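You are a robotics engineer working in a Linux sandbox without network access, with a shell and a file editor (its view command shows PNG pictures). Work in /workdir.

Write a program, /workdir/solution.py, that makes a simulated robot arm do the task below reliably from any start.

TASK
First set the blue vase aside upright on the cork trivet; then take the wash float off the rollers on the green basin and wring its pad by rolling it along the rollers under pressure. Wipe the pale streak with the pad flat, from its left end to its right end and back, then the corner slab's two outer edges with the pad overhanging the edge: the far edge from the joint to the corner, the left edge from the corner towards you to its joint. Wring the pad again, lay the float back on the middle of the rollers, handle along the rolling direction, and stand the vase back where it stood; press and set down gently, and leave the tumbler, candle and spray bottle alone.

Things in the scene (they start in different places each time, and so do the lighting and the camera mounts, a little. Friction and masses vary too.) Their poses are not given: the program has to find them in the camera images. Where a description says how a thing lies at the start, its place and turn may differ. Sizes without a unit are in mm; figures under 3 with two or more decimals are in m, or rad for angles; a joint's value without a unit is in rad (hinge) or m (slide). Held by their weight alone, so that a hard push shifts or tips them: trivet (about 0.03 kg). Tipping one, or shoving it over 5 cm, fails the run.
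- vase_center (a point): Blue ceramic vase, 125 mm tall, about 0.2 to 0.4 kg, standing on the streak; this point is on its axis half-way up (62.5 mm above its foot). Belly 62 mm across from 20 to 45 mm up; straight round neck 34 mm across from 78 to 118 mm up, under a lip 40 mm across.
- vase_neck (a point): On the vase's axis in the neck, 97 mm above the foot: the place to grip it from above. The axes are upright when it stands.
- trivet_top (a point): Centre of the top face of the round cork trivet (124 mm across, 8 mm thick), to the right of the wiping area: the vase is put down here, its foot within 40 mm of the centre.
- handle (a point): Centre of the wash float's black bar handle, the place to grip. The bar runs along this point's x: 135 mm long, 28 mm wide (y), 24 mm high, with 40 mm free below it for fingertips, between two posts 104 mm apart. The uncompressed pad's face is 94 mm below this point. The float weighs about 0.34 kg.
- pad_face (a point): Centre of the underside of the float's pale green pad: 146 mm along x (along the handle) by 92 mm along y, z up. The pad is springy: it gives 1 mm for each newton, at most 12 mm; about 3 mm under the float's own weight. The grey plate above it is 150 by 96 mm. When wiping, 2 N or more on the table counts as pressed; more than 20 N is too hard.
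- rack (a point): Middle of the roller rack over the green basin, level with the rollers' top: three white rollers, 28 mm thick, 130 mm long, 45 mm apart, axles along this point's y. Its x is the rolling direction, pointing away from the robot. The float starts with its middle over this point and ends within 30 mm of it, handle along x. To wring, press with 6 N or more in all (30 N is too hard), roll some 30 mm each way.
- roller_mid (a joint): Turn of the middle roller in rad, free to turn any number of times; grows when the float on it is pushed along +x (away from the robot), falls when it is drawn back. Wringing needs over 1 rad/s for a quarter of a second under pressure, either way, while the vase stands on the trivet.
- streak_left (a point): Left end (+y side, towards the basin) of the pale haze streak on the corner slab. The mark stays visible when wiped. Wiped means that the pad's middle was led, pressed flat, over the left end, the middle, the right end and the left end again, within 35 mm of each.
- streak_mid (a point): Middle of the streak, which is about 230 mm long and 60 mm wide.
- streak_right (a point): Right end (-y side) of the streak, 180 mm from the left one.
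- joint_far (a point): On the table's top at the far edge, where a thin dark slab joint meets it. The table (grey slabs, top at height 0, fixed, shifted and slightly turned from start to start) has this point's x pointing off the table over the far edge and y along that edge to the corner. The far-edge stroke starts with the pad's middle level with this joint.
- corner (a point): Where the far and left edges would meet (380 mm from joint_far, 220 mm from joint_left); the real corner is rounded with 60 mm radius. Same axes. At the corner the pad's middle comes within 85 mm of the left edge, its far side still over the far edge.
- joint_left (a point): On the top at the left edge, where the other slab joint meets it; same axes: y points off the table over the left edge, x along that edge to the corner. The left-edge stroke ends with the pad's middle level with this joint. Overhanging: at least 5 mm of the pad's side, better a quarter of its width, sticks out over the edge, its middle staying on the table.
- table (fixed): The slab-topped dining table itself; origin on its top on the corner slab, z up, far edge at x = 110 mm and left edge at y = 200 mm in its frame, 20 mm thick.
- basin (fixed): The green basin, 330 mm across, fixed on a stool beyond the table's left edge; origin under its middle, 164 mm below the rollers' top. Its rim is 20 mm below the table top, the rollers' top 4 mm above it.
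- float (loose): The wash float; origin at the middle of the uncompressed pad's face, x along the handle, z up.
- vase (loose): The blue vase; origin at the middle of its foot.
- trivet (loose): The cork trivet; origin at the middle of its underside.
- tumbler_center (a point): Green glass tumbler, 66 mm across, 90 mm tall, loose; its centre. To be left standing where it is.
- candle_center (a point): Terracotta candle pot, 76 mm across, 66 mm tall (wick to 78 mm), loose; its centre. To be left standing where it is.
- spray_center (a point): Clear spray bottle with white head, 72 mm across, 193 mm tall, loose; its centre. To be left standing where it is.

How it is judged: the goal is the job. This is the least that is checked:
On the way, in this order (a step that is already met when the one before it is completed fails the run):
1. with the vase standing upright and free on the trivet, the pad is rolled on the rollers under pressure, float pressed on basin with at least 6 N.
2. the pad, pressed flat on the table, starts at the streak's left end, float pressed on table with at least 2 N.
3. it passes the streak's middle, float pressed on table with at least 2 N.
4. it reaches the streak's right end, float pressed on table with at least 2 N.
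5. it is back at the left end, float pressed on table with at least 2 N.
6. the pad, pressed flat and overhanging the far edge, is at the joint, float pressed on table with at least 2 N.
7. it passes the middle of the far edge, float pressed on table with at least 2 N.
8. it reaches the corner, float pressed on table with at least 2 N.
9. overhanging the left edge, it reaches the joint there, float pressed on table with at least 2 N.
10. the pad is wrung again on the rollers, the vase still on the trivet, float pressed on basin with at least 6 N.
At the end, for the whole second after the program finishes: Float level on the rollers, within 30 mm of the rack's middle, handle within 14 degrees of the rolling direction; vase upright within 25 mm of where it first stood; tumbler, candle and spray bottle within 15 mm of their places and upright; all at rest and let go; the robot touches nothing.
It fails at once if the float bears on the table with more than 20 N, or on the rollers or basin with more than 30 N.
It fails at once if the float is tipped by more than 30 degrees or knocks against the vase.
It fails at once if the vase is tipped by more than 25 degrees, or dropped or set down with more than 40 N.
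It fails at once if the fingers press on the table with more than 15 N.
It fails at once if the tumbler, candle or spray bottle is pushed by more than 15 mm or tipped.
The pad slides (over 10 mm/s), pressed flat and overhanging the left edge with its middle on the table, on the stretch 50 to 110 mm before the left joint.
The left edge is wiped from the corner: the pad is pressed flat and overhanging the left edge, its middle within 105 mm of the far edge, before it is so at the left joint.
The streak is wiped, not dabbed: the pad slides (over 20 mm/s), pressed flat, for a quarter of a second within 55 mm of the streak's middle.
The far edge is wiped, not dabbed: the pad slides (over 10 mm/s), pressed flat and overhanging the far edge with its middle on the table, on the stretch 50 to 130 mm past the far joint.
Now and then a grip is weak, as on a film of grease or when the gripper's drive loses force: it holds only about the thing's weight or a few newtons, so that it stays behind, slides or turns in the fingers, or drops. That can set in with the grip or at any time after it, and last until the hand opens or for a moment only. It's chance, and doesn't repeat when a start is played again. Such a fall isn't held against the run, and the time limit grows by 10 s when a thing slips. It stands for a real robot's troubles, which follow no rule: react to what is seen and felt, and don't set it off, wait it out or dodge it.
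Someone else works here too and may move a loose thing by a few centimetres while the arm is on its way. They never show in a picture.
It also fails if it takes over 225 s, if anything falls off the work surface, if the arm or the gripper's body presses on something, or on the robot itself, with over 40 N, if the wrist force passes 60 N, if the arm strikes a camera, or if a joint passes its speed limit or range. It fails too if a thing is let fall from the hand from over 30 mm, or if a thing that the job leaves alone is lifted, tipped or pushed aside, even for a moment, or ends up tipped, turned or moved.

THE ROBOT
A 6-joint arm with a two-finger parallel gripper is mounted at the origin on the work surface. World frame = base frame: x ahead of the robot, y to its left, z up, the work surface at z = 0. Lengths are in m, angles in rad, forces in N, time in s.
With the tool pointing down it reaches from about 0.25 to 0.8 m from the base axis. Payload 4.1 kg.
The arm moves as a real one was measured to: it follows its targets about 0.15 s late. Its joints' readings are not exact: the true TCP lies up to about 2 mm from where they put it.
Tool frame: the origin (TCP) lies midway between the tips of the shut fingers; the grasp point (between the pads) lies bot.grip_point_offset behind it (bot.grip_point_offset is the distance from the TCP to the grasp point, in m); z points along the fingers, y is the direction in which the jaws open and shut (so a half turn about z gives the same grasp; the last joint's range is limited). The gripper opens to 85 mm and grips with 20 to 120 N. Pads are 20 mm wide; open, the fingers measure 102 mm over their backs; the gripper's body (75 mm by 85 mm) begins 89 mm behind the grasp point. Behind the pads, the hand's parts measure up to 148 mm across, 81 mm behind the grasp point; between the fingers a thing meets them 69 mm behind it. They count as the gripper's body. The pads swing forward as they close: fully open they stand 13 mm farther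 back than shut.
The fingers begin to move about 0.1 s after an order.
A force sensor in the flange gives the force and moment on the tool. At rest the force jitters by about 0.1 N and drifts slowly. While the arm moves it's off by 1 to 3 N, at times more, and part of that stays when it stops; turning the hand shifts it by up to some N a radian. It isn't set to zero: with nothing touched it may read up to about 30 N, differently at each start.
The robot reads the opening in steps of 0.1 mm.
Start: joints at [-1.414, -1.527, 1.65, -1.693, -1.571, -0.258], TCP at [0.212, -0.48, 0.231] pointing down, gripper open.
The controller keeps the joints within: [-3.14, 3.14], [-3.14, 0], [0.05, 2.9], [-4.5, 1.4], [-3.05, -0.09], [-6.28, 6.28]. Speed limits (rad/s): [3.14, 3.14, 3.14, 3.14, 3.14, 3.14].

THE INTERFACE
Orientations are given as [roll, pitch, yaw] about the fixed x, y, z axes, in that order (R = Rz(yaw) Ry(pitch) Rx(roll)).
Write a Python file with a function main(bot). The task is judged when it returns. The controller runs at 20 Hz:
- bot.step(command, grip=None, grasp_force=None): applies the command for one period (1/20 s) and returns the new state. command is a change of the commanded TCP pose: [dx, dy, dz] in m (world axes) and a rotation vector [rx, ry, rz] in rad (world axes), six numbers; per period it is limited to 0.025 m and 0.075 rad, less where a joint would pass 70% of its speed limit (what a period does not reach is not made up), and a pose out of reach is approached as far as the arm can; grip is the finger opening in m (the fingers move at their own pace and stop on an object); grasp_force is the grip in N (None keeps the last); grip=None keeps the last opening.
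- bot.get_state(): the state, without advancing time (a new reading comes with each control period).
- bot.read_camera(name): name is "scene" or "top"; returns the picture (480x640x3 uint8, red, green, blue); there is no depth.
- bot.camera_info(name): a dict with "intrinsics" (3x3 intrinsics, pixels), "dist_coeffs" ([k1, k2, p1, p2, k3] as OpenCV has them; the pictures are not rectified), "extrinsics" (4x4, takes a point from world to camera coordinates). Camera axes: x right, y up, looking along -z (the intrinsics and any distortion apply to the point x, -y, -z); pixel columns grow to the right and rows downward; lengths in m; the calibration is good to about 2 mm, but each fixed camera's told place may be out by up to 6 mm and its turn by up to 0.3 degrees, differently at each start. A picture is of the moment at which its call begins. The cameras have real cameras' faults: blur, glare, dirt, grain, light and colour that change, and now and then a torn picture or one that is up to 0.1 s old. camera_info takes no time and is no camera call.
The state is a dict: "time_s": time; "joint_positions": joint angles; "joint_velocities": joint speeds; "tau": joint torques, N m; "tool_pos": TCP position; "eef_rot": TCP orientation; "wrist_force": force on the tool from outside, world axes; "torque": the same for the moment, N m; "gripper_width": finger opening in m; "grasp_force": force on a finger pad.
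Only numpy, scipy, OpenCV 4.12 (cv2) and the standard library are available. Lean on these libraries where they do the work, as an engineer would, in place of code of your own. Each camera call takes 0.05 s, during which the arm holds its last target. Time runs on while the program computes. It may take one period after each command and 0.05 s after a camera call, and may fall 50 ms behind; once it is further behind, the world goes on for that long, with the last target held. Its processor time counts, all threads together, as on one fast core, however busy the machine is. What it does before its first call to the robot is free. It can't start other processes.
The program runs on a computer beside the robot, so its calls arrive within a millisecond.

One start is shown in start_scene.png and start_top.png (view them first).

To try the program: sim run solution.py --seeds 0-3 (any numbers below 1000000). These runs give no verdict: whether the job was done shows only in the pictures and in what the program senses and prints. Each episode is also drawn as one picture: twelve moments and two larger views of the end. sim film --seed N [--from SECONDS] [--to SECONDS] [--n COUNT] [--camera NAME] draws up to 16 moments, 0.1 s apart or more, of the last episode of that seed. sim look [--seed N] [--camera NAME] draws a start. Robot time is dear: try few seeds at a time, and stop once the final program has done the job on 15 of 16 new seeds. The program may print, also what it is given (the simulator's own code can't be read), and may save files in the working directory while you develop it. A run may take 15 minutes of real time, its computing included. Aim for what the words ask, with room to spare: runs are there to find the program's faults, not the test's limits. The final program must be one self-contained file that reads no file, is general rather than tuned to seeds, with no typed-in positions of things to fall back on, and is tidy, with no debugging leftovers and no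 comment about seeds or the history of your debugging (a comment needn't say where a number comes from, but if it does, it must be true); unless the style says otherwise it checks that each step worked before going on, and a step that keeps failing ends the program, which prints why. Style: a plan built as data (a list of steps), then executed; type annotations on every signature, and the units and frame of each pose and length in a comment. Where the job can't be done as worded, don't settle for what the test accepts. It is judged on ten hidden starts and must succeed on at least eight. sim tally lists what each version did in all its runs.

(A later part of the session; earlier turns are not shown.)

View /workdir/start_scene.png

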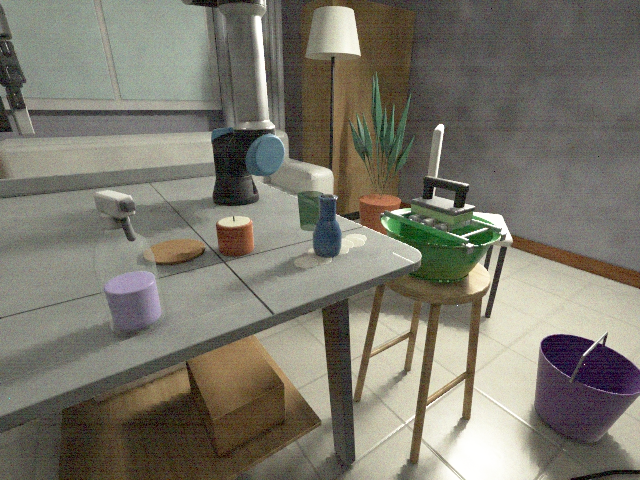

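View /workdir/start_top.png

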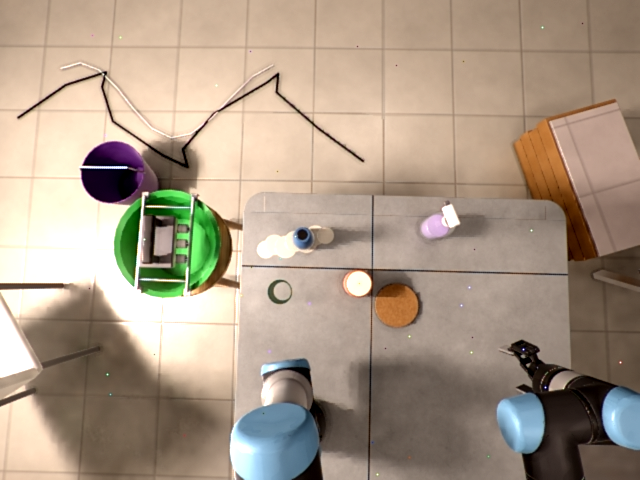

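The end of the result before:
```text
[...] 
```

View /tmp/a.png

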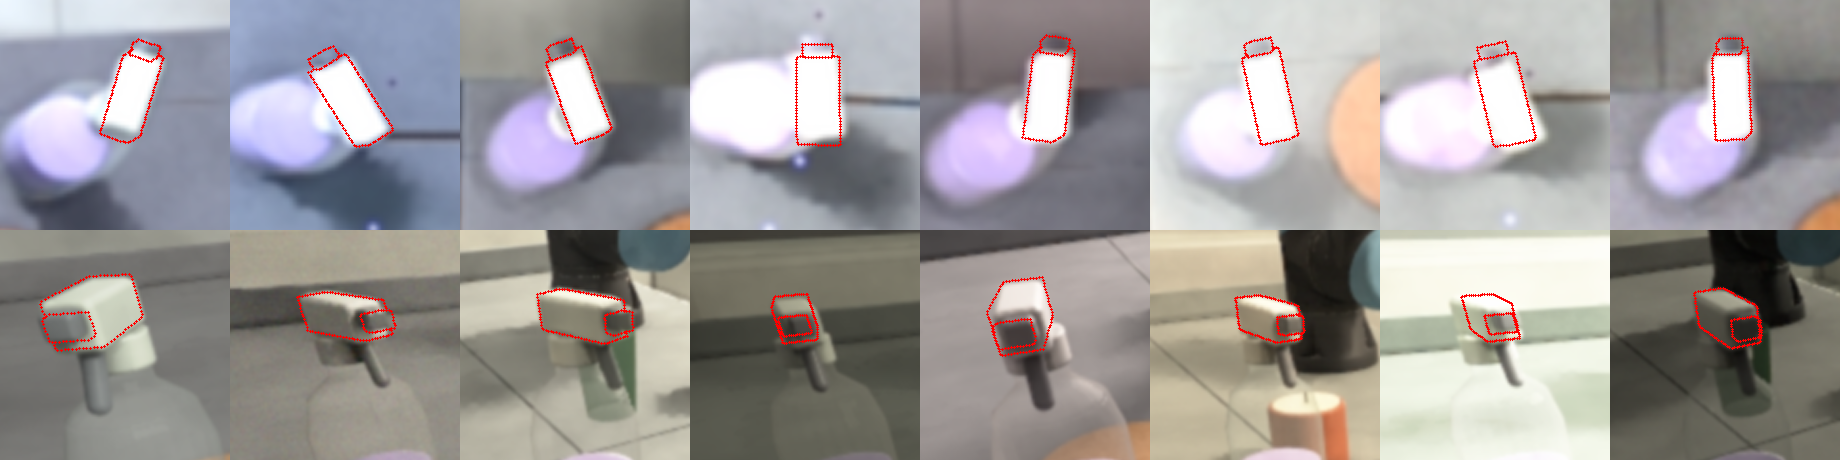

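```bash
cd /workdir; sed -n '/^# -* finding room/,$p' solution.py; cat dev/ed.py
```

```text
# ------------------------------------------------------------------ finding room

@dataclass(frozen=True)
class Bulk:
    """The room that something takes: an upright box with rounded sides; m, in its own frame."""
    bottom: float
    top: float
    radius: float = 0.0
    half_length: float = 0.0
    half_width: float = 0.0


@dataclass(frozen=True)
class Grip:
    """How a thing is held."""
    height: float  # of the grasp point above the thing's origin [m]
    top: float  # of the thing above its origin [m]
    width: float  # that the gripper reads on it [m]; the fingers give under load
    force: float  # [N]


GRIPS = {"vase": Grip(0.097, 0.125, 0.036, 40.0), "float": Grip(0.091, 0.106, 0.024, 80.0)}
OPENING = 0.070  # of the fingers on their way to a grip [m]
BULKS = {
    "vase": [Bulk(0, 0.125, 0.031)],
    "float": [Bulk(0, 0.106, 0, 0.075, 0.048)],
    "trivet": [Bulk(0, 0.030, TRIVET_RADIUS)],  # taller than it is, so that the float goes round
    "tumbler": [Bulk(0, 0.090, 0.033)],
    "candle": [Bulk(0, 0.078, 0.038)],
    "spray": [Bulk(0, 0.193, 0.036), Bulk(0.140, 0.193, 0.050)],  # its head may point any way
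}
OPEN_FINGERS = Bulk(-0.020, 0.060, 0, 0.012, OPENING / 2 + 0.012)  # origin at the grasp point
HAND_BODY = Bulk(0.050, 0.300, 0.010, 0.028, 0.064)  # origin at the grasp point
LEAST_ROOM = 0.004  # [m] that every planned path leaves free

Obstacle = tuple[Array, Bulk]  # a round bulk and its pose


def room(poses: Array, bulks: Sequence[Bulk], obstacles: Sequence[Obstacle]) -> Array:
    """Horizontal clearance [m] of the bulks at each of the poses (..., 4), all at one height."""
    least = np.ones(poses.shape[:-1])
    height = poses[..., 2].min()
    for bulk, (pose, other) in itertools.product(bulks, obstacles):
        if height + bulk.bottom < pose[2] + other.top + 0.01 \
                and height + bulk.top > pose[2] + other.bottom:
            offset = np.abs(turned(pose[:2] - poses[..., :2], -poses[..., 3]))
            outside = np.maximum(offset - [bulk.half_length, bulk.half_width], 0)
            least = np.minimum(least, np.linalg.norm(outside, axis=-1) - bulk.radius - other.radius)
    return least


def corridor(course: Array, sideways: Array, turns: Array) -> Array:
    """Poses (station, shift, turn, 4) about a course (n, 4), shifted [m] and turned [rad]."""
    heading = np.gradient(course[:, :2], axis=0)
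    normals = turned([0, 1, 0], np.arctan2(heading[:, 1], heading[:, 0])) @ [X, Y, Z]
    return (course[:, None, None] + normals[:, None, None] * sideways[:, None, None]
            + turns[:, None] * YAW)


def cheapest_path(poses: Array, cost: Array, to_enter: Array, to_leave: Array) -> Optional[Array]:
    """The cheapest way along a corridor, smoothed, or None. Every pose has a cost per move,
    one to start there and one to end there; infinity forbids."""
    nodes = np.arange(cost.size).reshape(cost.shape)
    entry, exit_ = np.full(cost.size, cost.size), np.full(cost.size, cost.size + 1)
    edges = [(entry, nodes, to_enter + cost), (nodes, exit_, to_leave + cost)]
    for move in itertools.product((0, 1), (-1, 0, 1), (-1, 0, 1)):
        if any(move):
            here = tuple(slice(max(-m, 0), n - max(m, 0)) for m, n in zip(move, cost.shape))
            there = tuple(slice(max(m, 0), n - max(-m, 0)) for m, n in zip(move, cost.shape))
            edges.append((nodes[here], nodes[there],
                          np.linalg.norm(move) * (cost[here] + cost[there]) / 2))
    tails, heads, weights = (np.concatenate([e[k].ravel() for e in edges]) for k in range(3))
    free = np.isfinite(weights)
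    graph = sparse.csr_matrix((weights[free], (tails[free], heads[free])), (cost.size + 2,) * 2)
    _, before = csgraph.dijkstra(graph, indices=entry[0], return_predecessors=True)
    way = [before[exit_[0]]]
    if way[0] < 0:
        return None
    while before[way[-1]] != entry[0]:
        way.append(before[way[-1]])
    path = poses.reshape(-1, 4)[way[::-1]]
    return np.vstack([path[0], ndimage.gaussian_filter1d(path, 1.0, 0, mode="nearest"), path[-1]])


def plan_carry(start: Array, goal: Array, bulks: Sequence[Bulk],
               obstacles: Sequence[Obstacle]) -> Optional[Array]:
    """A level path of poses from start to goal that keeps well clear of the obstacles, or None."""
    course = np.linspace(start, goal, 3 + int(max(apart(start, goal) / 0.01,
                                                  abs(goal[3] - start[3]) / 0.13)))
    sideways, turns = span(0.16, 0.008), span(np.pi / 2, np.pi / 24)
    poses = corridor(course, sideways, turns)
    clearance = room(poses, bulks, obstacles)
    cost = 1 + (np.maximum(0.035 - clearance, 0) / 0.012) ** 2
    cost[clearance < LEAST_ROOM - 0.001] = np.inf
    to_enter, to_leave = np.full((2, *cost.shape), np.inf)
    to_enter[0, len(sideways) // 2, len(turns) // 2] = 0
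    to_leave[-1, len(sideways) // 2, len(turns) // 2] = 0
    return cheapest_path(poses, cost, to_enter, to_leave)


def plan_stroke(course: Array, leeway: float, bulks: Sequence[Bulk], obstacles: Sequence[Obstacle],
                penalty: Callable[[Array], Array]) -> Array:
    """Float poses that follow a course (n, 4) as closely as the obstacles allow: turned, shifted
    aside by up to `leeway` [m] or cut short. `penalty` adds a cost to poses that are unwelcome."""
    sideways, turns = span(leeway, 0.003), span(np.pi / 2, np.pi / 24)
    poses = corridor(course, sideways, turns)
    clearance = room(poses, bulks, obstacles)
    common = (np.maximum(0.018 - clearance, 0) / 0.012) ** 2 + (turns / 2) ** 2 + penalty(poses)
    common[clearance < LEAST_ROOM] = np.inf
    to_enter, to_leave = (40 * (common + (apart(poses, end) / 0.02) ** 2) for end in course[[0, -1]])
    path = cheapest_path(poses, 1 + common + (sideways[:, None] / 0.02) ** 2, to_enter, to_leave)
    if path is None:
        raise StepFailed("there is no room for the pad")
    return path


def edge_course(table: Array) -> Array:
    """Float poses from the far joint round the corner to the left joint, with a quarter of the
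    pad's width over the edge."""
    radius = CORNER_RADIUS - PAD_HALF[1] / 2  # [m]
    x, y = FAR_EDGE - CORNER_RADIUS, LEFT_EDGE - CORNER_RADIUS  # of the rounding [m], table frame
    bend = np.linspace(0, np.pi / 2, 13)
    places = np.vstack([np.linspace([x + radius, FAR_JOINT], [x + radius, y], 65)[:-1],
                        turned([radius, 0], bend) + [x, y],
                        np.linspace([x, y + radius], [LEFT_JOINT, y + radius], 33)[1:]])
    yaws = np.pad(bend, (64, 32), "edge") - np.pi / 2 + table[3]
    return np.column_stack([to_world(table, places), np.zeros(len(yaws)), yaws])


def inset(table: Array, poses: Array) -> Any:
    """How far [m] the poses lie inside the table's far and left edges and its rounded corner."""
    beyond = to_local(table, poses[..., :2]) - [FAR_EDGE, LEFT_EDGE] + CORNER_RADIUS
    return (CORNER_RADIUS - np.linalg.norm(np.maximum(beyond, 0), axis=-1)
            - np.minimum(beyond.max(-1), 0))


def streak_penalty(table: Array, poses: Array) -> Array:
    """Keeps the pad's middle on the table and, where the streak allows, its side off the stretch
    of the left edge that is to be wiped last."""
    middle, yaw = to_local(table, poses[..., :2]), poses[..., 3] - table[3]
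    side = middle[..., 1] + PAD_HALF[0] * np.abs(np.sin(yaw)) + PAD_HALF[1] * np.abs(np.cos(yaw))
    early = (side > LEFT_EDGE + 0.001) & (middle[..., 0] < LEFT_JOINT + 0.055)
    return np.where(inset(table, poses) < 0.015, np.inf, 2.2 * early)


# ------------------------------------------------------------------ moving

PERIOD = 0.05  # [s]
TURN_RATE = 1.0  # [rad/s]
TRAVEL_HEIGHT = 0.225  # of the TCP, above all things [m]


class Arm:
    """Moves the downward-pointing tool along paths of TCP poses."""

    def __init__(self, bot: Any) -> None:
        self.bot = bot
        self.state = bot.get_state()
        self.target = np.append(self.state["tool_pos"], self.state["eef_rot"][2])

    def command(self, pose: Array, **fingers: float) -> None:
        """One control period towards a pose."""
        change = np.clip(pose - self.target, [-0.024] * 3 + [-0.07], [0.024] * 3 + [0.07])
        self.state = self.bot.step([*change[:3], 0, 0, change[3]], **fingers)
        self.target = self.target + change

    def wait(self, seconds: float, **fingers: float) -> Array:
        """Hold still; the mean wrist force [N, world axes] meanwhile."""
        forces = []
        for _ in range(round(seconds / PERIOD)):
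            self.command(self.target, **fingers)
            forces.append(self.state["wrist_force"])
        return np.mean(forces, 0)

    def force(self) -> Array:
        """The wrist force [N, world axes] at rest, with the sensor's offset still in it."""
        return self.wait(0.3)

    def tool_force(self) -> Array:
        """The wrist force [N] in axes that turn with the hand, as the sensor's offset does."""
        return turned(self.state["wrist_force"], -self.state["eef_rot"][2])

    def follow(self, path: Any, speed: float, until: Callable[[], bool] = lambda: False,
               limit: float = 15.0) -> bool:
        """Run through the poses at `speed` [m/s] and come to rest; True if `until` ended the move
        early. Fails if the wrist force changes by more than `limit` [N]."""
        path = np.vstack([self.target, path])
        legs = np.diff(path, axis=0)
        times = np.append(0, np.cumsum(np.maximum(np.linalg.norm(legs[:, :3], axis=1) / speed,
                                                  np.abs(legs[:, 3]) / TURN_RATE)))
        if times[-1] < 0.002:
            return False
        ramp = int(np.clip(speed / 0.02, 3, 11))  # periods
        clock = np.pad(np.linspace(0, times[-1], int(times[-1] / PERIOD) + 2),
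                       (ramp // 2, ramp // 2 + 6), "edge")
        clock = ndimage.uniform_filter1d(clock, ramp, mode="nearest")
        before = self.tool_force()
        limit += 3.0 * np.ptp(path[:, 3])  # turning the hand shifts the reading
        for pose in np.column_stack([np.interp(clock, times, column) for column in path.T]):
            self.command(pose)
            bumped = np.linalg.norm(self.tool_force() - before) > limit
            if bumped or until():
                self.command(np.append(self.state["tool_pos"], self.target[3]))
                self.wait(0.3)
                if bumped:
                    raise StepFailed("the hand met something in its way")
                return True
        return False

    def to_height(self, height: float, speed: float, until: Callable[[], bool] = lambda: False,
                  limit: float = 15.0) -> bool:
        """Move straight up or down to a TCP height [m]; otherwise as `follow`."""
        return self.follow(self.target + (height - self.target[2]) * Z, speed, until, limit)

    def lower_until(self, height: float, speed: float, force: float) -> bool:
        """Sink to a TCP height [m]; True if the wrist's z reading passed `force` [N] on the way."""
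        while self.to_height(height, speed, lambda: self.state["wrist_force"][2] > force, 30.0):
            if self.force()[2] > force - 1.5:
                return True
        return False

    def travel(self, pose: Array) -> None:
        """Take the empty hand to a pose, passing above everything."""
        if self.target[2] < TRAVEL_HEIGHT - 0.001:
            self.to_height(TRAVEL_HEIGHT, 0.2, limit=40.0)
        self.follow(pose + max(TRAVEL_HEIGHT - pose[2], 0) * Z, 0.4)
        if pose[2] < TRAVEL_HEIGHT:
            self.to_height(pose[2], 0.15)

    def set_fingers(self, opening: float, rate: float, force: float) -> None:
        """Change the opening [m] at a rate [m/s], with a grip force [N]."""
        start = self.state["gripper_width"]
        for width in np.linspace(start, opening, int(abs(opening - start) / rate / PERIOD) + 2):
            self.command(self.target, grip=float(width), grasp_force=force)
        self.wait(0.3)


# ------------------------------------------------------------------ the job's skills

CARRY_HEIGHTS = (0.022, 0.115)  # of a carried thing's origin [m]: low, or else over the others
WRING_FORCE, WIPE_FORCE = 9.5, 7.0  # [N]
END_TOLERANCE = 0.030  # [m] by which an obstacle may keep the pad from a stroke's end


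class Job:
    """What is known of the scene, and the skills that the plan is made of."""

    def __init__(self, bot: Any) -> None:
        self.bot = bot
        self.arm = Arm(bot)
        self.park = np.append(self.arm.target[:3], 0.0)  # TCP pose out of both cameras' way
        self.top, self.scene = (Camera(bot.camera_info(name)) for name in ("top", "scene"))
        self.poses: dict[str, Array] = {}  # of the things, world frame
        self.clear_match: dict[str, Array] = {}  # each thing's score in the two first views
        self.vase_home = np.zeros(4)  # pose
        self.held: Optional[str] = None
        self.held_width = 0.0  # [m]
        self.shortfalls: list[str] = []

    def report(self, text: str) -> None:
        """Print a line of progress."""
        print(f"{self.arm.state['time_s']:6.1f} s  {text}")

    # -------------------------------------------------------------- looking

    def view(self, camera: Camera, frames: int = 3) -> View:
        """A picture of the still scene; the median of some frames drops grain and torn ones."""
        name = "top" if camera is self.top else "scene"
        image = np.sort([self.bot.read_camera(name) for _ in range(frames)], 0)[frames // 2]
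        return View(camera, np.log(cv2.GaussianBlur(image.astype(np.float32), (0, 0), 0.7) + 20))

    def survey(self) -> None:
        """Find everything, and correct the cameras by where they show the hand."""
        views = [self.view(self.top, 5), self.view(self.scene, 5)]
        poses = find_all(views, slack=3)
        landmarks = shared_landmarks(views, poses)

        towards_camera = self.scene.place - poses["table"][:3]
        yaw = np.arctan2(towards_camera[1], towards_camera[0])
        self.arm.wait(PERIOD, grip=0.085)
        self.arm.travel(np.array([*self.top.place[:2], TRAVEL_HEIGHT, yaw]))
        landmarks.append(hand_landmark(self.view(self.top), KNUCKLES, self.arm.target,
                                       np.array([X, Y])))
        self.arm.wait(PERIOD, grip=0.0)
        self.arm.travel(np.array([*poses["table"][:2], TRAVEL_HEIGHT, yaw]))
        landmarks.append(hand_landmark(self.view(self.scene).change_since(views[1]), SHUT_HAND,
                                       self.arm.target, np.array([[*turned(Y[:3], yaw), 0], Z])))
        self.arm.wait(PERIOD, grip=OPENING)
        adjust_cameras([self.top, self.scene], landmarks)

        self.poses = {}
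        for name, pose in find_all(views, slack=1).items():
            self.clear_match[name] = np.array([v.scores(MODELS[name], pose) for v in views])
            if self.clear_match[name].max() < LEAST_MATCH:
                raise StepFailed(f"the {name} is not seen")
< truncated lines 296-323 >
... else None

    def glance(self) -> list[str]:
        """Look past the arm for loose things that have been moved; their names."""
        views = [self.view(self.top), self.view(self.scene)]
        moved = []
        for name in LOOSE:
            old, model = self.poses[name], MODELS[name]
            was = np.array([view.scores(model, old) for view in views])
            if name == self.held or (was > np.maximum(0.8 * self.clear_match[name], 0.3)).any():
                continue
            new = self.locate(views, name, 0.06)
            if new is not None and apart(new, old) > 0.008 and \
                    max([view.scores(model, new) for view in views] - was) > 0.12:
                self.report(f"the {name} has been moved by {1000 * apart(new, old):.0f} mm")
                self.poses[name] = new
                moved.append(name)
        return moved

    def inspect(self, wanted: Optional[str] = None) -> list[View]:
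        """Take the arm out of the way and measure all loose things anew; `wanted` must be seen."""
        self.arm.travel(self.park)
        views = [self.view(self.top, 5), self.view(self.scene, 5)]
        for name in LOOSE:
            pose = self.locate(views, name, 0.12 if name == wanted else 0.06)
            if pose is not None:
                self.poses[name] = pose
            elif name == wanted:
                raise StepFailed(f"the {name} is not seen standing")
        return views

    def find_streak(self) -> None:
        """Find the streak, on which the vase stood."""
        self.arm.travel(self.park)
        views = [self.view(self.top, 5), self.view(self.scene, 5)]
        centre = np.append(self.vase_home[:3], self.poses["table"][3])
        pose = refine(views, "streak", search(views, MODELS["streak"], centre, (0.025, 0.10, 0.8)))
        if max(view.scores(MODELS["streak"], pose) for view in views) < LEAST_MATCH:
            raise StepFailed("the streak is not seen")
        self.poses["streak"] = pose

    # -------------------------------------------------------------- holding

    def tcp_offset(self, name: str) -> Array:
        """TCP pose less the pose of the thing held [m]."""
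        return (GRIPS[name].height - self.bot.grip_point_offset) * Z

    def held_pose(self) -> Array:
        """Pose of the thing in the hand, if it has not slipped."""
        return self.arm.target - self.tcp_offset(self.held)

    def bulks(self, name: str, *of_hand: Bulk) -> list[Bulk]:
        """The room that a thing takes together with the hand on it, in the thing's frame."""
        up = GRIPS[name].height
        return BULKS[name] + [replace(bulk, bottom=bulk.bottom + up, top=bulk.top + up)
                              for bulk in (HAND_BODY, *of_hand)]

    def obstacles(self, *left_out: str) -> list[Obstacle]:
        """The round things that stand about."""
        return [(self.poses[name], bulk) for name in ROUND if name not in left_out
                for bulk in BULKS[name]]

    def with_free_fingers(self, pose: Array) -> Array:
        """A vase pose, turned so that the open hand has room; by choice the jaws close along the
        scene camera's line of sight, in which the vase's place is known least well."""
        sight = self.scene.place - pose[:3]
        turns = span(np.pi / 2, np.pi / 24)
        poses = np.append(pose[:3], np.arctan2(sight[1], sight[0]) + np.pi / 2) + np.outer(turns, YAW)
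        clearance = room(poses, self.bulks("vase", OPEN_FINGERS)[1:], self.obstacles("vase"))
        return poses[(np.minimum(clearance, 0.03) - 0.002 * np.abs(turns)).argmax()]

    def grip_is_off(self) -> bool:
        """Whether the fingers feel that the thing is slipping or gone."""
        state = self.arm.state
        return (abs(state["gripper_width"] - self.held_width) > 0.002
                or state["grasp_force"] < 0.4 * GRIPS[self.held].force)

    def check_grip(self) -> None:
        """Fail unless the thing is felt and seen to sit in the hand as it was gripped."""
        pose = self.held_pose()
        shifts = lattice(span(0.04, 0.002), [0], span(0.024, 0.001))  # [m], hand's frame
        scores = self.view(self.scene).scores(MODELS[self.held],
                                              np.insert(to_world(pose, shifts), 3, pose[3], -1))
        in_place = (np.abs(shifts) <= [0.008, 0, 0.003]).all(-1)
        if self.grip_is_off() or scores.max() > scores[in_place].max() + 0.05:
            raise StepFailed(f"the {self.held} has slipped")

    def pick(self, name: str) -> None:
        """Grip the vase or the float where it stands, and lift it a little."""
        grip, pose = GRIPS[name], self.poses[name]
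        tcp = (self.with_free_fingers(pose) if name == "vase" else pose) + self.tcp_offset(name)
        self.arm.wait(PERIOD, grip=OPENING)
        self.arm.travel(tcp + (pose[2] + grip.top + 0.015 - tcp[2]) * Z)
        if name in self.glance():
            raise StepFailed(f"the {name} is no longer under the hand")
        self.arm.to_height(tcp[2], 0.04, limit=8.0)
        if name in self.glance():
            raise StepFailed(f"the {name} is no longer between the fingers")
        self.arm.set_fingers(grip.width - 0.004, 0.05, grip.force)
        self.arm.wait(0.4, grip=0.0)
        self.held, self.held_width = name, self.arm.state["gripper_width"]
        if abs(self.held_width - grip.width) > 0.006:
            raise StepFailed(f"the fingers closed to {1000 * self.held_width:.0f} mm on the {name}")
        self.lift()

    def lift(self) -> None:
        """Raise the held thing to the low carrying height and check the grip."""
        self.arm.to_height(CARRY_HEIGHTS[0] + self.tcp_offset(self.held)[2], 0.05, limit=30.0)
        self.check_grip()

    def carry(self, goal: Array) -> None:
        """Take the held thing to hang above a goal pose. It stays low, so that a slip does no
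        harm, unless there is no way round the other things."""
        name, offset = self.held, self.tcp_offset(self.held)
        obstacles = self.obstacles("vase", "trivet") if name == "vase" else self.obstacles()
        for height in CARRY_HEIGHTS:
            start, end = (pose + (height - pose[2]) * Z for pose in (self.held_pose(), goal))
            if np.allclose(start, end, atol=0.001):
                return
            path = plan_carry(start, end, self.bulks(name), obstacles)
            if path is not None:
                break
        else:
            raise StepFailed(f"there is no way for the {name}")

        def must_stop() -> bool:
            here = np.append(self.arm.state["tool_pos"], 0)
            return self.grip_is_off() and (self.can_rest(name, here)
                                           or self.arm.state["gripper_width"] < 0.01)

        if height > CARRY_HEIGHTS[0]:
            self.arm.to_height(height + offset[2], 0.15)
        self.arm.follow(path + offset, 0.18, must_stop)
        self.lift()

    def touch_down(self) -> float:
        """Lower the held thing until it bears on what is below; the wrist's z reading [N] while it
        hung free."""
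        rest = self.rest_height(self.held, self.held_pose()) + self.tcp_offset(self.held)[2]
        free = self.arm.force()[2]
        if self.held == "float":
            self.arm.lower_until(rest - 0.001, 0.02, free + 5.0)
        elif not self.arm.lower_until(rest + 0.004, 0.012, free + 4.0):
            self.arm.lower_until(rest - 0.004, 0.004, free + 2.5)
        return free

    def let_go(self) -> None:
        """Set the held thing down where it is and open the hand."""
        if self.arm.state["gripper_width"] > 0.01:
            self.touch_down()
        self.arm.set_fingers(OPENING, 0.05, GRIPS[self.held].force)
        self.poses[self.held] = self.held_pose()
        self.poses[self.held][2] = self.rest_height(self.held, self.held_pose())
        self.held = None

    def recover(self, name: Optional[str]) -> None:
        """After a failure: empty the hand, step back and find the thing in question again."""
        if self.held:
            self.let_go()
        if name:
            self.inspect(name)
        else:
            self.arm.travel(self.park)

    def put(self, place: str, tolerance: float) -> None:
        """Set the held thing down on the "trivet", the "rack" or the vase's "home", and see that it
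        stands within `tolerance` [m] of that place."""
        name = self.held

        def goal() -> Array:
            pose = self.vase_home if place == "home" else self.poses[place]
            if name == "float":
                return pose
            return self.with_free_fingers(pose + (self.rest_height(name, pose) - pose[2]) * Z)

        self.carry(goal())
        if place in self.glance():
            self.carry(goal())
        self.let_go()
        self.inspect(name)
        miss, askew = apart(self.poses[name], goal()), abs(self.poses[name][3] - goal()[3])
        self.report(f"the {name} stands {1000 * miss:.0f} mm from its place")
        if miss > tolerance or (name == "float" and askew > 0.15):
            raise StepFailed(f"the {name} is not in its place")

    # -------------------------------------------------------------- wringing and wiping

    def rub(self, strokes: Sequence[Array], force: float, speed: float) -> None:
        """Press the pad on with `force` [N] and lead it along strokes of float poses at `speed`
        [m/s]. The pad is a spring, so keeping the height keeps the force."""
        self.carry(strokes[0][0])
        free = self.touch_down()
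        pressed = self.arm.force()[2] - free
        nominal = (self.rest_height("float", self.held_pose()) - self.held_pose()[2]) \
            * PAD_STIFFNESS + FLOAT_WEIGHT
        if abs(pressed - nominal) > 4.0:
            raise StepFailed(f"the pad bears {pressed:.1f} N where {nominal:.1f} N were expected")
        height = self.arm.target[2] - (force - (pressed + nominal) / 2) / PAD_STIFFNESS
        self.arm.to_height(height, 0.015)
        first = self.arm.force()[2] - free
        for stroke in strokes:
            path = stroke.copy()
            path[:, 2] = height
            if self.arm.follow(path, speed, lambda: self.grip_is_off()
                               or self.arm.state["wrist_force"][2] > free + force + 8):
                raise StepFailed("the float does not sit firm in the hand")
        last = self.arm.force()[2]
        self.lift()
        last -= self.arm.force()[2]
        self.report(f"pressed with {first:.1f} N at the start, {last:.1f} N at the end")
        if min(first, last) < force - 2.5:
            raise StepFailed("the pad was not pressed on hard enough")

    def wring(self) -> None:
        """Roll the pad to and fro on the rollers."""
        rack = self.poses["rack"]
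        stops = [np.append(to_world(rack, [x, 0, 0]), rack[3])[None]  # x [m], rack frame
                 for x in (0, 0.03, -0.03, 0)]
        self.rub(stops, WRING_FORCE, 0.06)

    def note_shortfall(self, what: str, course: Array, path: Array) -> None:
        """Remember it if things in the way keep a path from a course's ends or middle."""
        miss = max(apart(path, pose).min() for pose in course[[0, len(course) // 2, -1]])
        self.report(f"the path keeps within {1000 * miss:.0f} mm of {what}")
        if miss > END_TOLERANCE:
            self.shortfalls.append(f"something keeps the pad {1000 * miss:.0f} mm from part of {what}")

    def wipe_streak(self) -> None:
        """Wipe from the streak's left end to its right end and back. If the trivet lies on the
        right end, the pad slides it aside a little."""
        self.glance()
        streak, table = self.poses["streak"], self.poses["table"]
        places = to_world(streak, np.linspace([0, 0.09, 0], [0, -0.09, 0], 37))  # [m], streak frame
        course = np.insert(places, 3, streak[3], -1)
        paths = []
        for nudge in (0, 0.02, 0.04):  # [m]
            trivet = (self.poses["trivet"], replace(BULKS["trivet"][0], radius=TRIVET_RADIUS - nudge))
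            paths.append(plan_stroke(course, 0.09, self.bulks("float"),
                                     [*self.obstacles("trivet", "vase"), trivet],
                                     lambda poses: streak_penalty(table, poses)))
            if apart(paths[-1][-1], course[-1]) < END_TOLERANCE:
                path = paths[-1]
                break
        else:
            path = paths[0]
        self.note_shortfall("the streak", course, path)
        self.rub([path, path[::-1]], WIPE_FORCE, 0.07)

    def wipe_edges(self) -> None:
        """Wipe the far edge from its joint to the corner, then the left edge to its joint."""
        self.glance()
        course = edge_course(self.poses["table"])
        path = plan_stroke(course, 0.012, self.bulks("float"), self.obstacles(),
                           lambda poses: np.zeros(poses.shape[:-1]))
        self.note_shortfall("the edges", course, path)
        self.rub([path], WIPE_FORCE, 0.07)


# ------------------------------------------------------------------ the plan

@dataclass(frozen=True)
class Step:
    """One step of the job."""
    title: str
    holding: Optional[str]  # what must be in the hand; it is picked up first if it is not
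    skill: Callable[..., None]  # a method of Job, which checks its own result
    arguments: tuple[Any, ...] = ()


PLAN = [  # the numbers are tolerances [m]
    Step("survey the scene", None, Job.survey),
    Step("set the vase on the trivet", "vase", Job.put, ("trivet", 0.025)),
    Step("find the streak", None, Job.find_streak),
    Step("wring the pad", "float", Job.wring),
    Step("wipe the streak", "float", Job.wipe_streak),
    Step("wipe the far and left edges", "float", Job.wipe_edges),
    Step("wring the pad again", "float", Job.wring),
    Step("lay the float on the rollers", "float", Job.put, ("rack", 0.018)),
    Step("stand the vase where it stood", "vase", Job.put, ("home", 0.015)),
]
TRIES = 4


def run_step(job: Job, step: Step) -> bool:
    """Try a step until it works; False if it keeps failing."""
    job.report(step.title)
    for attempt in range(TRIES):
        try:
            if attempt:
                job.recover(step.holding)
            if step.holding and not job.held:
                job.pick(step.holding)
            step.skill(job, *step.arguments)
            return True
        except StepFailed as failure:
            job.report(f"try {attempt + 1} failed: {failure}")
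    return False


def main(bot: Any) -> None:
    """Carry out the plan."""
    job = Job(bot)
    for step in PLAN:
        if not run_step(job, step):
            job.report(f"STOPPED: could not {step.title} in {TRIES} tries, for the reasons above")
            return
    job.report("NOT DONE AS WORDED: " + "; ".join(job.shortfalls) if job.shortfalls else "done")
s=open('/workdir/solution.py').read()
def R(a,b):
    global s
    assert s.count(a)==1,(s.count(a),a)
    s=s.replace(a,b);open('/workdir/solution.py','w').write(s)
```

```bash
cd /workdir; PYTHONPATH=dev python3 - <<'E'
import ed
from ed import R
def between(a,b,new):
    s=ed.s;i=s.index(a);j=s.index(b,i);R(s[i:j],new)
R("import itertools\n","import itertools\nfrom collections import deque\n")
R("(0.3, 0.4, 0.3), (1.0, 0.6, -0.8)","(0.3, 0.4, 0.3), (0.8, 0.5, -0.5)")
R('''LOOSE = ("trivet", "tumbler", "candle", "spray", "vase", "float")
''','''LOOSE = (*ROUND, "float")
SPRAY_HEAD = [prism(PALE, 0.057, (0.170, 0.020), (0.193, 0.020), at=(0.0095, 0)),
              prism(DARK, 0.008, (0.176, 0.015), (0.187, 0.015), at=(0.042, 0))]
''')
R("LEAST_MATCH = 0.15  # a lower score means that the thing is not seen","LEAST_MATCH = 0.12  # a lower score means that the thing is not seen\nFAIR_MATCH = 0.25  # a lower score is not trusted for a measurement")
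R("view.scores(model, fit) > 0.22}","view.scores(model, fit) > FAIR_MATCH}")
R('''        taken.append(poses[name])
''','''        taken.append(poses[name])
    poses["spray"] = max(poses["spray"] + np.outer(span(np.pi, np.pi / 24), YAW),
                         key=lambda pose: sum(v.scores(SPRAY_HEAD, pose) for v in views))
''')
R('''    half_width: float = 0.0

''','''    half_width: float = 0.0
    ahead: float = 0.0  # x of its middle; only for obstacles

''')
R('''    force: float  # [N]

''','''    force: float  # [N]
    speed: float  # at which it is carried [m/s]

''')
between('GRIPS = {','Obstacle = tuple','''GRIPS = {"vase": Grip(0.097, 0.125, 0.036, 40.0, 0.13),
         "float": Grip(0.091, 0.106, 0.024, 80.0, 0.18)}
OPENING = 0.070  # of the fingers on their way to a grip [m]
BULKS = {
    "vase": [Bulk(0, 0.125, 0.031)],
    "float": [Bulk(0, 0.042, 0, 0.075, 0.048), Bulk(0.042, 0.150, 0, 0.068, 0.040)],
    "trivet": [Bulk(0, 0.030, TRIVET_RADIUS)],  # taller than it is, so that the float goes round
    "tumbler": [Bulk(0, 0.066, 0.030), Bulk(0.066, 0.090, 0.033)],
    "candle": [Bulk(0, 0.078, 0.038)],
    "spray": [Bulk(0, 0.130, 0.036),
              *(Bulk(0.130, 0.193, 0.020, ahead=x) for x in (-0.005, 0.015, 0.035))],
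}
# The hand's bulks have their origin at the grasp point: its knuckles and body, and open fingers.
HAND = [Bulk(0.060, 0.300, 0, 0.020, 0.074), Bulk(0.080, 0.300, 0, 0.040, 0.045)]
OPEN_FINGERS = Bulk(-0.020, 0.060, 0, 0.012, OPENING / 2 + 0.014)
LEAST_ROOM = 0.003  # [m] that every planned stroke leaves free

''')
R('''turned(pose[:2] - poses[..., :2], -poses[..., 3]))''','''turned(to_world(pose, [other.ahead, 0]) - poses[..., :2], -poses[..., 3]))''')
R('''def plan_carry(start: Array, goal: Array, bulks: Sequence[Bulk],
               obstacles: Sequence[Obstacle]) -> Optional[Array]:
    """A level path of poses from start to goal that keeps well clear of the obstacles, or None."""''',
'''def plan_carry(start: Array, goal: Array, bulks: Sequence[Bulk], obstacles: Sequence[Obstacle],
               table: Array) -> Optional[Array]:
    """A level path of poses from start to goal that keeps well clear of the obstacles and, as far
    as it can, above the table; or None."""''')
R('''/ 0.012) ** 2
    cost[clearance < LEAST_ROOM - 0.001]''','''/ 0.012) ** 2 + 3 * (inset(table, poses) < 0.02)
    cost[clearance < LEAST_ROOM / 2]''')
between('    sideways, turns = span(leeway','    if path is None:','''
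    def straying(distance: Array) -> Array:  # cost of a distance [m] from the course
        return (distance / 0.03) ** 2 + (np.maximum(distance - 0.016, 0) / 0.012) ** 2

    sideways, turns = span(leeway, 0.002), span(np.pi / 2, np.pi / 24)
    poses = corridor(course, sideways, turns)
    clearance = room(poses, bulks, obstacles)
    common = (np.maximum(0.018 - clearance, 0) / 0.012) ** 2 + (turns / 2.5) ** 2 + penalty(poses)
    common[clearance < LEAST_ROOM] = np.inf
    to_enter, to_leave = (80 * (common + straying(apart(poses, end))) for end in course[[0, -1]])
    path = cheapest_path(poses, 1 + common + straying(np.abs(sideways))[:, None], to_enter, to_leave)
''')
R("np.inf, 2.2 * early)","np.inf, 2.4 * early)")
# arm
R('''self.state["eef_rot"][2])

    def command''','''self.state["eef_rot"][2])
        self.recent_lift: deque[float] = deque(maxlen=4)  # the wrist's last z readings [N]

    def command''')
R('''        self.target = self.target + change
''','''        self.target = self.target + change
        self.recent_lift.append(self.state["wrist_force"][2])

    def halt(self) -> None:
        """Stop where the tool is, rather than at the target, which is ahead of it."""
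        lag = (self.state["eef_rot"][2] - self.target[3] + np.pi) % (2 * np.pi) - np.pi  # [rad]
        here = np.append(self.state["tool_pos"], self.target[3] + lag)
        for _ in range(7):
            self.command(here)
''')
R('''                self.command(np.append(self.state["tool_pos"], self.target[3]))
                self.wait(0.3)
''','''                self.halt()
''')
# job
R("END_TOLERANCE = 0.030 ","END_TOLERANCE = 0.032 ")
R('''        self.held_width = 0.0  # [m]
        self.shortfalls: list[str] = []
''','''        self.held_width = 0.0  # [m]
        self.held_weight = 0.0  # [N]
        self.free_views: list[View] = []  # the last ones taken with the arm out of the way
        self.misses: dict[str, float] = {}  # how far obstacles keep the pad from its courses [m]
''')
between('    def can_rest','    def locate','''    def can_rest(self, name: str, pose: Array) -> bool:
        """Whether the vase or the float would stand firm at a pose."""
        if name == "float":
            return bool(inset(self.poses["table"], pose) > 0.008
                        or apart(pose, self.poses["rack"]) < 0.04)
        return bool(abs(apart(pose, self.poses["trivet"]) - TRIVET_RADIUS) > VASE_FOOT_RADIUS)

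''')
R("score > max(0.6 * clear, LEAST_MATCH)","score > max(0.6 * clear, FAIR_MATCH)")
between('    def inspect','    # -------------------------------------------------------------- holding','''    def inspect(self, wanted: str) -> None:
        """Take the arm out of the way and measure all loose things anew; `wanted` must be seen."""
        self.arm.travel(self.park)
        self.free_views = [self.view(self.top, 5), self.view(self.scene, 5)]
        for name in LOOSE:
            pose = self.locate(self.free_views, name, 0.12 if name == wanted else 0.06)
            if pose is not None:
                self.poses[name] = pose
            elif name == wanted:
                raise StepFailed(f"the {name} is not seen standing")

    def find_streak(self) -> None:
        """Find the streak, on which the vase stood. It can be faint, so new views are pooled with
        the last free ones: the arm's shadow helps where glare hides it."""
        views = [replace(view, half_contrast=0.03)
                 for view in (*self.free_views, self.view(self.top, 5), self.view(self.scene, 5))]
        centre = np.append(self.vase_home[:3], self.poses["table"][3])
        pose = refine(views, "streak", search(views, MODELS["streak"], centre, (0.025, 0.10, 0.8)))
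        if max(view.scores(MODELS["streak"], pose) for view in views) < FAIR_MATCH:
            raise StepFailed("the streak is not seen")
        self.poses["streak"] = pose

''')
between('    def bulks','    def obstacles','''    def hand_bulks(self, name: str, *more: Bulk) -> list[Bulk]:
        """The room that the hand takes on the vase or the float, in that thing's frame."""
        up = GRIPS[name].height
        return [replace(bulk, bottom=bulk.bottom + up, top=bulk.top + up) for bulk in (*HAND, *more)]

    def bulks(self, name: str) -> list[Bulk]:
        """The room that a thing takes together with the hand on it, in the thing's frame."""
        return BULKS[name] + self.hand_bulks(name)

''')
R('self.bulks("vase", OPEN_FINGERS)[1:]','self.hand_bulks("vase", OPEN_FINGERS)')
R("< 0.4 * GRIPS","< 0.7 * GRIPS")
R('''        self.arm.set_fingers(grip.width - 0.004''','''        empty = np.mean(self.arm.recent_lift)
        self.arm.set_fingers(grip.width - 0.004''')
R('''on the {name}")
        self.lift()
''','''on the {name}")
        if self.grip_is_off():
            raise StepFailed(f"the grip on the {name} is weak")
        self.lift()
        self.held_weight = empty - np.mean(self.arm.recent_lift)
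''')
between('            path = plan_carry(start','    def touch_down','''            path = plan_carry(start, end, self.bulks(name), obstacles, self.poses["table"])
            if path is not None:
                break
        else:
            raise StepFailed(f"there is no way for the {name}")
        if height == CARRY_HEIGHTS[0]:
            self.follow_watchfully(path + offset)
        else:
            self.arm.to_height(height + offset[2], 0.15)
            self.arm.follow(path + offset, GRIPS[name].speed)
        self.lift()

    def follow_watchfully(self, path: Array) -> None:
        """Follow TCP poses, stopping to check the grip when it or the weight feels wrong. The float
        is first brought over something that it can rest on."""

        def must_stop() -> bool:
            state = self.arm.state
            lighter = np.mean(self.arm.recent_lift) - loaded > max(0.6 * self.held_weight, 1.4)
            return (lighter or self.grip_is_off()) and (
                self.held == "vase" or self.can_rest("float", state["tool_pos"])
                or state["gripper_width"] < EMPTY_WIDTH)

        loaded = np.mean(self.arm.recent_lift)
        while self.arm.follow(path, GRIPS[self.held].speed, must_stop):
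            self.check_grip()
            loaded = np.mean(self.arm.recent_lift)
            reached = np.linalg.norm((path - self.arm.target) * [1, 1, 1, 0.1], axis=1).argmin()
            path = path[min(reached + 1, len(path) - 1):]

''')
R('''END_TOLERANCE = 0.032 ''','''EMPTY_WIDTH = 0.010  # [m]; fingers closer than this hold nothing
END_TOLERANCE = 0.032 ''')
between('    def let_go','    def recover','''    def let_go(self) -> None:
        """Set the held thing down, where it is if it can stand there, and open the hand."""
        name = self.held
        if self.arm.state["gripper_width"] > EMPTY_WIDTH:
            if not self.can_rest(name, self.held_pose()):
                self.arm.follow(np.append(self.refuge(name), self.arm.target[2:]), 0.1)
            self.touch_down()
        self.arm.set_fingers(OPENING, 0.05, GRIPS[name].force)
        self.poses[name] = self.held_pose()
        self.poses[name][2] = self.rest_height(name, self.held_pose())
        self.held = None

    def refuge(self, name: str) -> Array:
        """A firm place (x, y) [m] for the held thing: the rack, or just off the trivet's rim."""
        if name == "float":
            return self.poses["rack"][:2]
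        centre = self.poses["trivet"][:2]
        outward = self.held_pose()[:2] - centre
        return centre + outward / np.linalg.norm(outward) * (TRIVET_RADIUS + VASE_FOOT_RADIUS + 0.004)

''')
between('    def rub','        free = self.touch_down()\n        pressed','''    def rub(self, plan_strokes: Callable[["Job"], list[Array]], force: float, speed: float) -> None:
        """Press the pad on with `force` [N] and lead it at `speed` [m/s] along the planned strokes
        of float poses. The pad is a spring, so keeping the height keeps the force."""
        self.glance()
        strokes = plan_strokes(self)
        self.carry(strokes[0][0])
        if self.glance():
            strokes = plan_strokes(self)
            self.carry(strokes[0][0])
''')
between('    def wring','\n\n# ------------------------------------------------------------------ the plan','''    def wringing_strokes(self) -> list[Array]:
        """To and fro on the rollers."""
        rack = self.poses["rack"]
        return [np.append(to_world(rack, [x, 0, 0]), rack[3])[None]  # x [m], rack frame
                for x in (0, 0.03, -0.03, 0)]

    def note_miss(self, what: str, course: Array, path: Array) -> None:
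        """Record how far a path stays from its course's ends and middle."""
        self.misses[what] = max(apart(path, course[k]).min() for k in (0, len(course) // 2, -1))
        self.report(f"the path passes within {1000 * self.misses[what]:.0f} mm of the ends and "
                    f"middle of {what}")

    def streak_strokes(self) -> list[Array]:
        """From the streak's left end to its right end and back. If the trivet lies on the right
        end, the pad slides it aside a little."""
        streak, table = self.poses["streak"], self.poses["table"]
        places = to_world(streak, np.linspace([0, 0.09, 0], [0, -0.09, 0], 37))  # [m], streak frame
        course = np.insert(places, 3, streak[3], -1)

        def plan(nudge: float) -> Array:  # the pad may push the trivet by less than nudge [m]
            trivet = replace(BULKS["trivet"][0], radius=TRIVET_RADIUS - nudge)
            obstacles = [*self.obstacles("trivet", "vase"), (self.poses["trivet"], trivet)]
            return plan_stroke(course, 0.09, self.bulks("float"), obstacles,
                               lambda poses: streak_penalty(table, poses))

        path = plan(0.0)
        for nudge in (0.02, 0.04):
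            miss = apart(path[-1], course[-1])
            if miss > END_TOLERANCE - 0.004:
                nudging = plan(nudge)
                if apart(nudging[-1], course[-1]) < miss - 0.003:
                    path = nudging
        self.note_miss("the streak", course, path)
        return [path, path[::-1]]

    def edge_strokes(self) -> list[Array]:
        """The far edge from its joint to the corner, then the left edge to its joint."""
        course = edge_course(self.poses["table"])
        path = plan_stroke(course, 0.012, self.bulks("float"), self.obstacles(),
                           lambda poses: np.zeros(poses.shape[:-1]))
        self.note_miss("the edges", course, path)
        return [path]
''')
R("WRING_FORCE, WIPE_FORCE = 9.5, 7.0  # [N]\n","")
between('PLAN = [','TRIES = 4','''PLAN = [  # Job.put takes a tolerance [m]; Job.rub takes a force [N] and a speed [m/s]
    Step("survey the scene", None, Job.survey),
    Step("set the vase on the trivet", "vase", Job.put, ("trivet", 0.025)),
    Step("wring the pad", "float", Job.rub, (Job.wringing_strokes, 9.5, 0.06)),
    Step("find the streak", "float", Job.find_streak),
    Step("wipe the streak", "float", Job.rub, (Job.streak_strokes, 7.0, 0.07)),
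    Step("wipe the far and left edges", "float", Job.rub, (Job.edge_strokes, 7.0, 0.07)),
    Step("wring the pad again", "float", Job.rub, (Job.wringing_strokes, 9.5, 0.06)),
    Step("lay the float on the rollers", "float", Job.put, ("rack", 0.018)),
    Step("stand the vase where it stood", "vase", Job.put, ("home", 0.015)),
]
''')
R('''    job.report("NOT DONE AS WORDED: " + "; ".join(job.shortfalls) if job.shortfalls else "done")''',
'''    blocked = [f"something in the way kept the pad {1000 * miss:.0f} mm from part of {what}"
               for what, miss in job.misses.items() if miss > END_TOLERANCE]
    job.report("NOT DONE AS WORDED: " + "; ".join(blocked) if blocked else "done")''')
E
python3 - <<'E'
s=open('/workdir/dev/offplan.py').read()
s=s.replace("j.shortfalls=[]","j.misses={}").replace("j.bulks(name),obs)\n            if","j.bulks(name),obs,P['table'])\n            if")
s=s.replace("j.bulks('vase',OPEN_FINGERS)[1:]","j.hand_bulks('vase',OPEN_FINGERS)").replace("def rub(st,f,v)","def rub(st)")
s=s.replace("j.rub=rub;j.wipe_streak();j.wipe_edges()","rub(j.streak_strokes());rub(j.edge_strokes())")
s=s.replace("px(p).tolist(),int(b.radius","px(to_world(p,[b.ahead,0])).tolist(),int(b.radius").replace("'the path keeps within',''","'the path passes within',''").replace("' mm of the'","' mm of the ends and middle of the'")
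open('/workdir/dev/offplan.py','w').write(s)
E
export OMP_NUM_THREADS=1 OPENBLAS_NUM_THREADS=1; cd dev; python3 off.py | grep -E '!|^\(|^31 '; python3 offplan.py 16 62 26 54 63 73 79 60 11 20 19 17| awk '{m=0; for(i=1;i<=NF;i++) if(($(i+1)=="streak"||$(i+1)=="edges")&&$i>14) m=1; if(m||/HIGH/)print}'
```

View /tmp/b.png

```text
(2.2362101078033447, 0.32698655128479004)
1 tabl 0.59 0.34 !13 | rack 0.43 0.22 | floa 0.67 0.56 | vase 0.51 0.56 | triv 0.68 0.47 | tumb 0.40 0.42 | cand 0.58 0.52 | spra 0.33 0.36 | stre 0.42 0.33
18 tabl 0.57 0.32 | rack 0.42 0.26 | floa 0.57 0.52 | vase 0.67 0.49 | triv 0.62 0.51 | tumb 0.41 0.44 | cand 0.36 0.53 | spra 0.06 0.35 !611 | stre 0.34 0.43
27 tabl 0.52 0.38 | rack 0.44 0.26 | floa 0.53 0.57 !14 | vase 0.71 0.61 | triv 0.57 0.49 | tumb 0.48 0.50 | cand 0.40 0.46 | spra 0.24 0.35 | stre 0.32 0.44
29 tabl 0.56 0.37 | rack 0.48 0.24 | floa 0.52 0.55 | vase 0.66 0.54 | triv 0.59 0.52 !14 | tumb 0.42 0.38 | cand 0.49 0.53 | spra 0.30 0.33 | stre 0.25 0.27
31 tabl 0.63 0.40 | rack 0.51 0.25 | floa 0.72 0.56 | vase 0.73 0.52 | triv 0.65 0.53 | tumb 0.40 0.45 | cand 0.45 0.09 | spra 0.22 0.37 | stre 0.50 0.40
42 tabl 0.41 0.24 | rack 0.39 0.23 | floa 0.52 0.56 | vase 0.65 0.47 | triv 0.56 0.48 | tumb 0.32 0.41 | cand 0.48 0.44 | spra 0.19 0.17 !599 | stre 0.19 0.15
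2 0.5s c 31 ; f 31 31 ;  15 streak ; c 15 ; room 15 ;  0 edges ; c 15 ; room 20 ; c 22
6 0.5s c 36 ; f 30 99 ;  60 streak ; c 4 ; room 3 ;  0 edges ; c 4 ; room 19 ; c 51
11 0.5s c 30 ; f 53 109 ;  28 streak ; c 50 ; room 9 ;  0 edges ; c 35 ; room 79 ; c 79
14 0.5s c 33 ; f 112 92 ;  17 streak ; c 86 ; room 45 ;  0 edges ; c 54 ; room 57 ; c 81
16 0.5s c 35 ; f 107 90 ;  0 streak ; c 91 ; room 43 ;  45 edges ; c 5 ; room 5 ; c 56
17 0.5s c 30 ; f 52 47 ;  21 streak ; c 102 ; room 13 ;  0 edges ; c 36 ; room 71 ; c 95
18 0.5s c 48 ; f 40 71 ;  16 streak ; c 22 ; room 12 ;  0 edges ; c 22 ; room 64 ; c 85
19 0.5s c 33 ; f 34 60 ;  21 streak ; c 79 ; room 10 ;  0 edges ; c 65 ; room 93 ; c 123
20 0.6s c 94 ; f 140 78 ;  26 streak ; c 66 ; room -14 ;  0 edges ; c 94 ; room 70 ; c 70
25 0.5s c 34 ; f 52 38 ;  16 streak ; c 29 ; room 16 ;  0 edges ; c 29 ; room 46 ; c 46
26 0.7s c 28 ; f 31 30 ;  41 streak ; c 16 ; room 3 ;  0 edges ; c 16 ; room 67 ; c 111
34 0.5s c 32 ; f 115 150 ;  20 streak ; c 60 ; room 60 ;  0 edges ; c 46 ; room 26 ; c 26
40 0.5s c 9 ; f 34 86 ;  34 streak ; c 43 ; room 3 ;  13 edges ; c 17 ; room 17 ; c 85
42 0.4s c 31 ; f 82 178 ;  20 streak ; c 36 ; room 9 ;  100 edges ; c 64 ; room 3 ; c 3
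52 0.5s c 43 ; f 89 123 ;  26 streak ; c 69 ; room 44 ;  0 edges ; c 45 ; room 18 ; c 18
54 0.4s c 33 ; f 56 54 ;  24 streak ; c 6 ; room 5 ;  0 edges ; c 6 ; room 68 ; c 68
58 0.5s c 35 ; f 73 79 ;  18 streak ; c 96 ; room 14 ;  0 edges ; c 87 ; room 90 ; c 110
60 0.5s c 34 ; f 49 124 ;  25 streak ; c 32 ; room 7 ;  11 edges ; c 35 ; room 17 ; c 17
62 0.5s c 36 ; f 150 87 ;  0 streak ; c 130 ; room 62 ;  21 edges ; c 8 ; room 8 ; c 53
63 0.5s c 37 ; f 117 63 ;  26 streak ; c 107 ; room 4 ;  0 edges ; c 40 ; room 40 ; c 86
67 0.5s c 34 ; f 31 49 ;  19 streak ; c 25 ; room 11 ;  0 edges ; c 25 ; room 52 ; c 89
69 0.5s c 33 ; f 55 45 ;  19 streak ; c 45 ; room 11 ;  0 edges ; c 42 ; room 42 ; c 86
73 0.5s c 34 ; f 37 34 ;  28 streak ; c 39 ; room 3 ;  0 edges ; c 34 ; room 58 ; c 69
79 0.7s c 30 ; f 49 63 ;  48 streak ; c 39 ; room 3 ;  0 edges ; c 33 ; room 50 ; c 81
80 0.5s c 32 ; f 49 152 ;  20 streak ; c 53 ; room 12 ;  0 edges ; c 31 ; room 78 ; c 80
```

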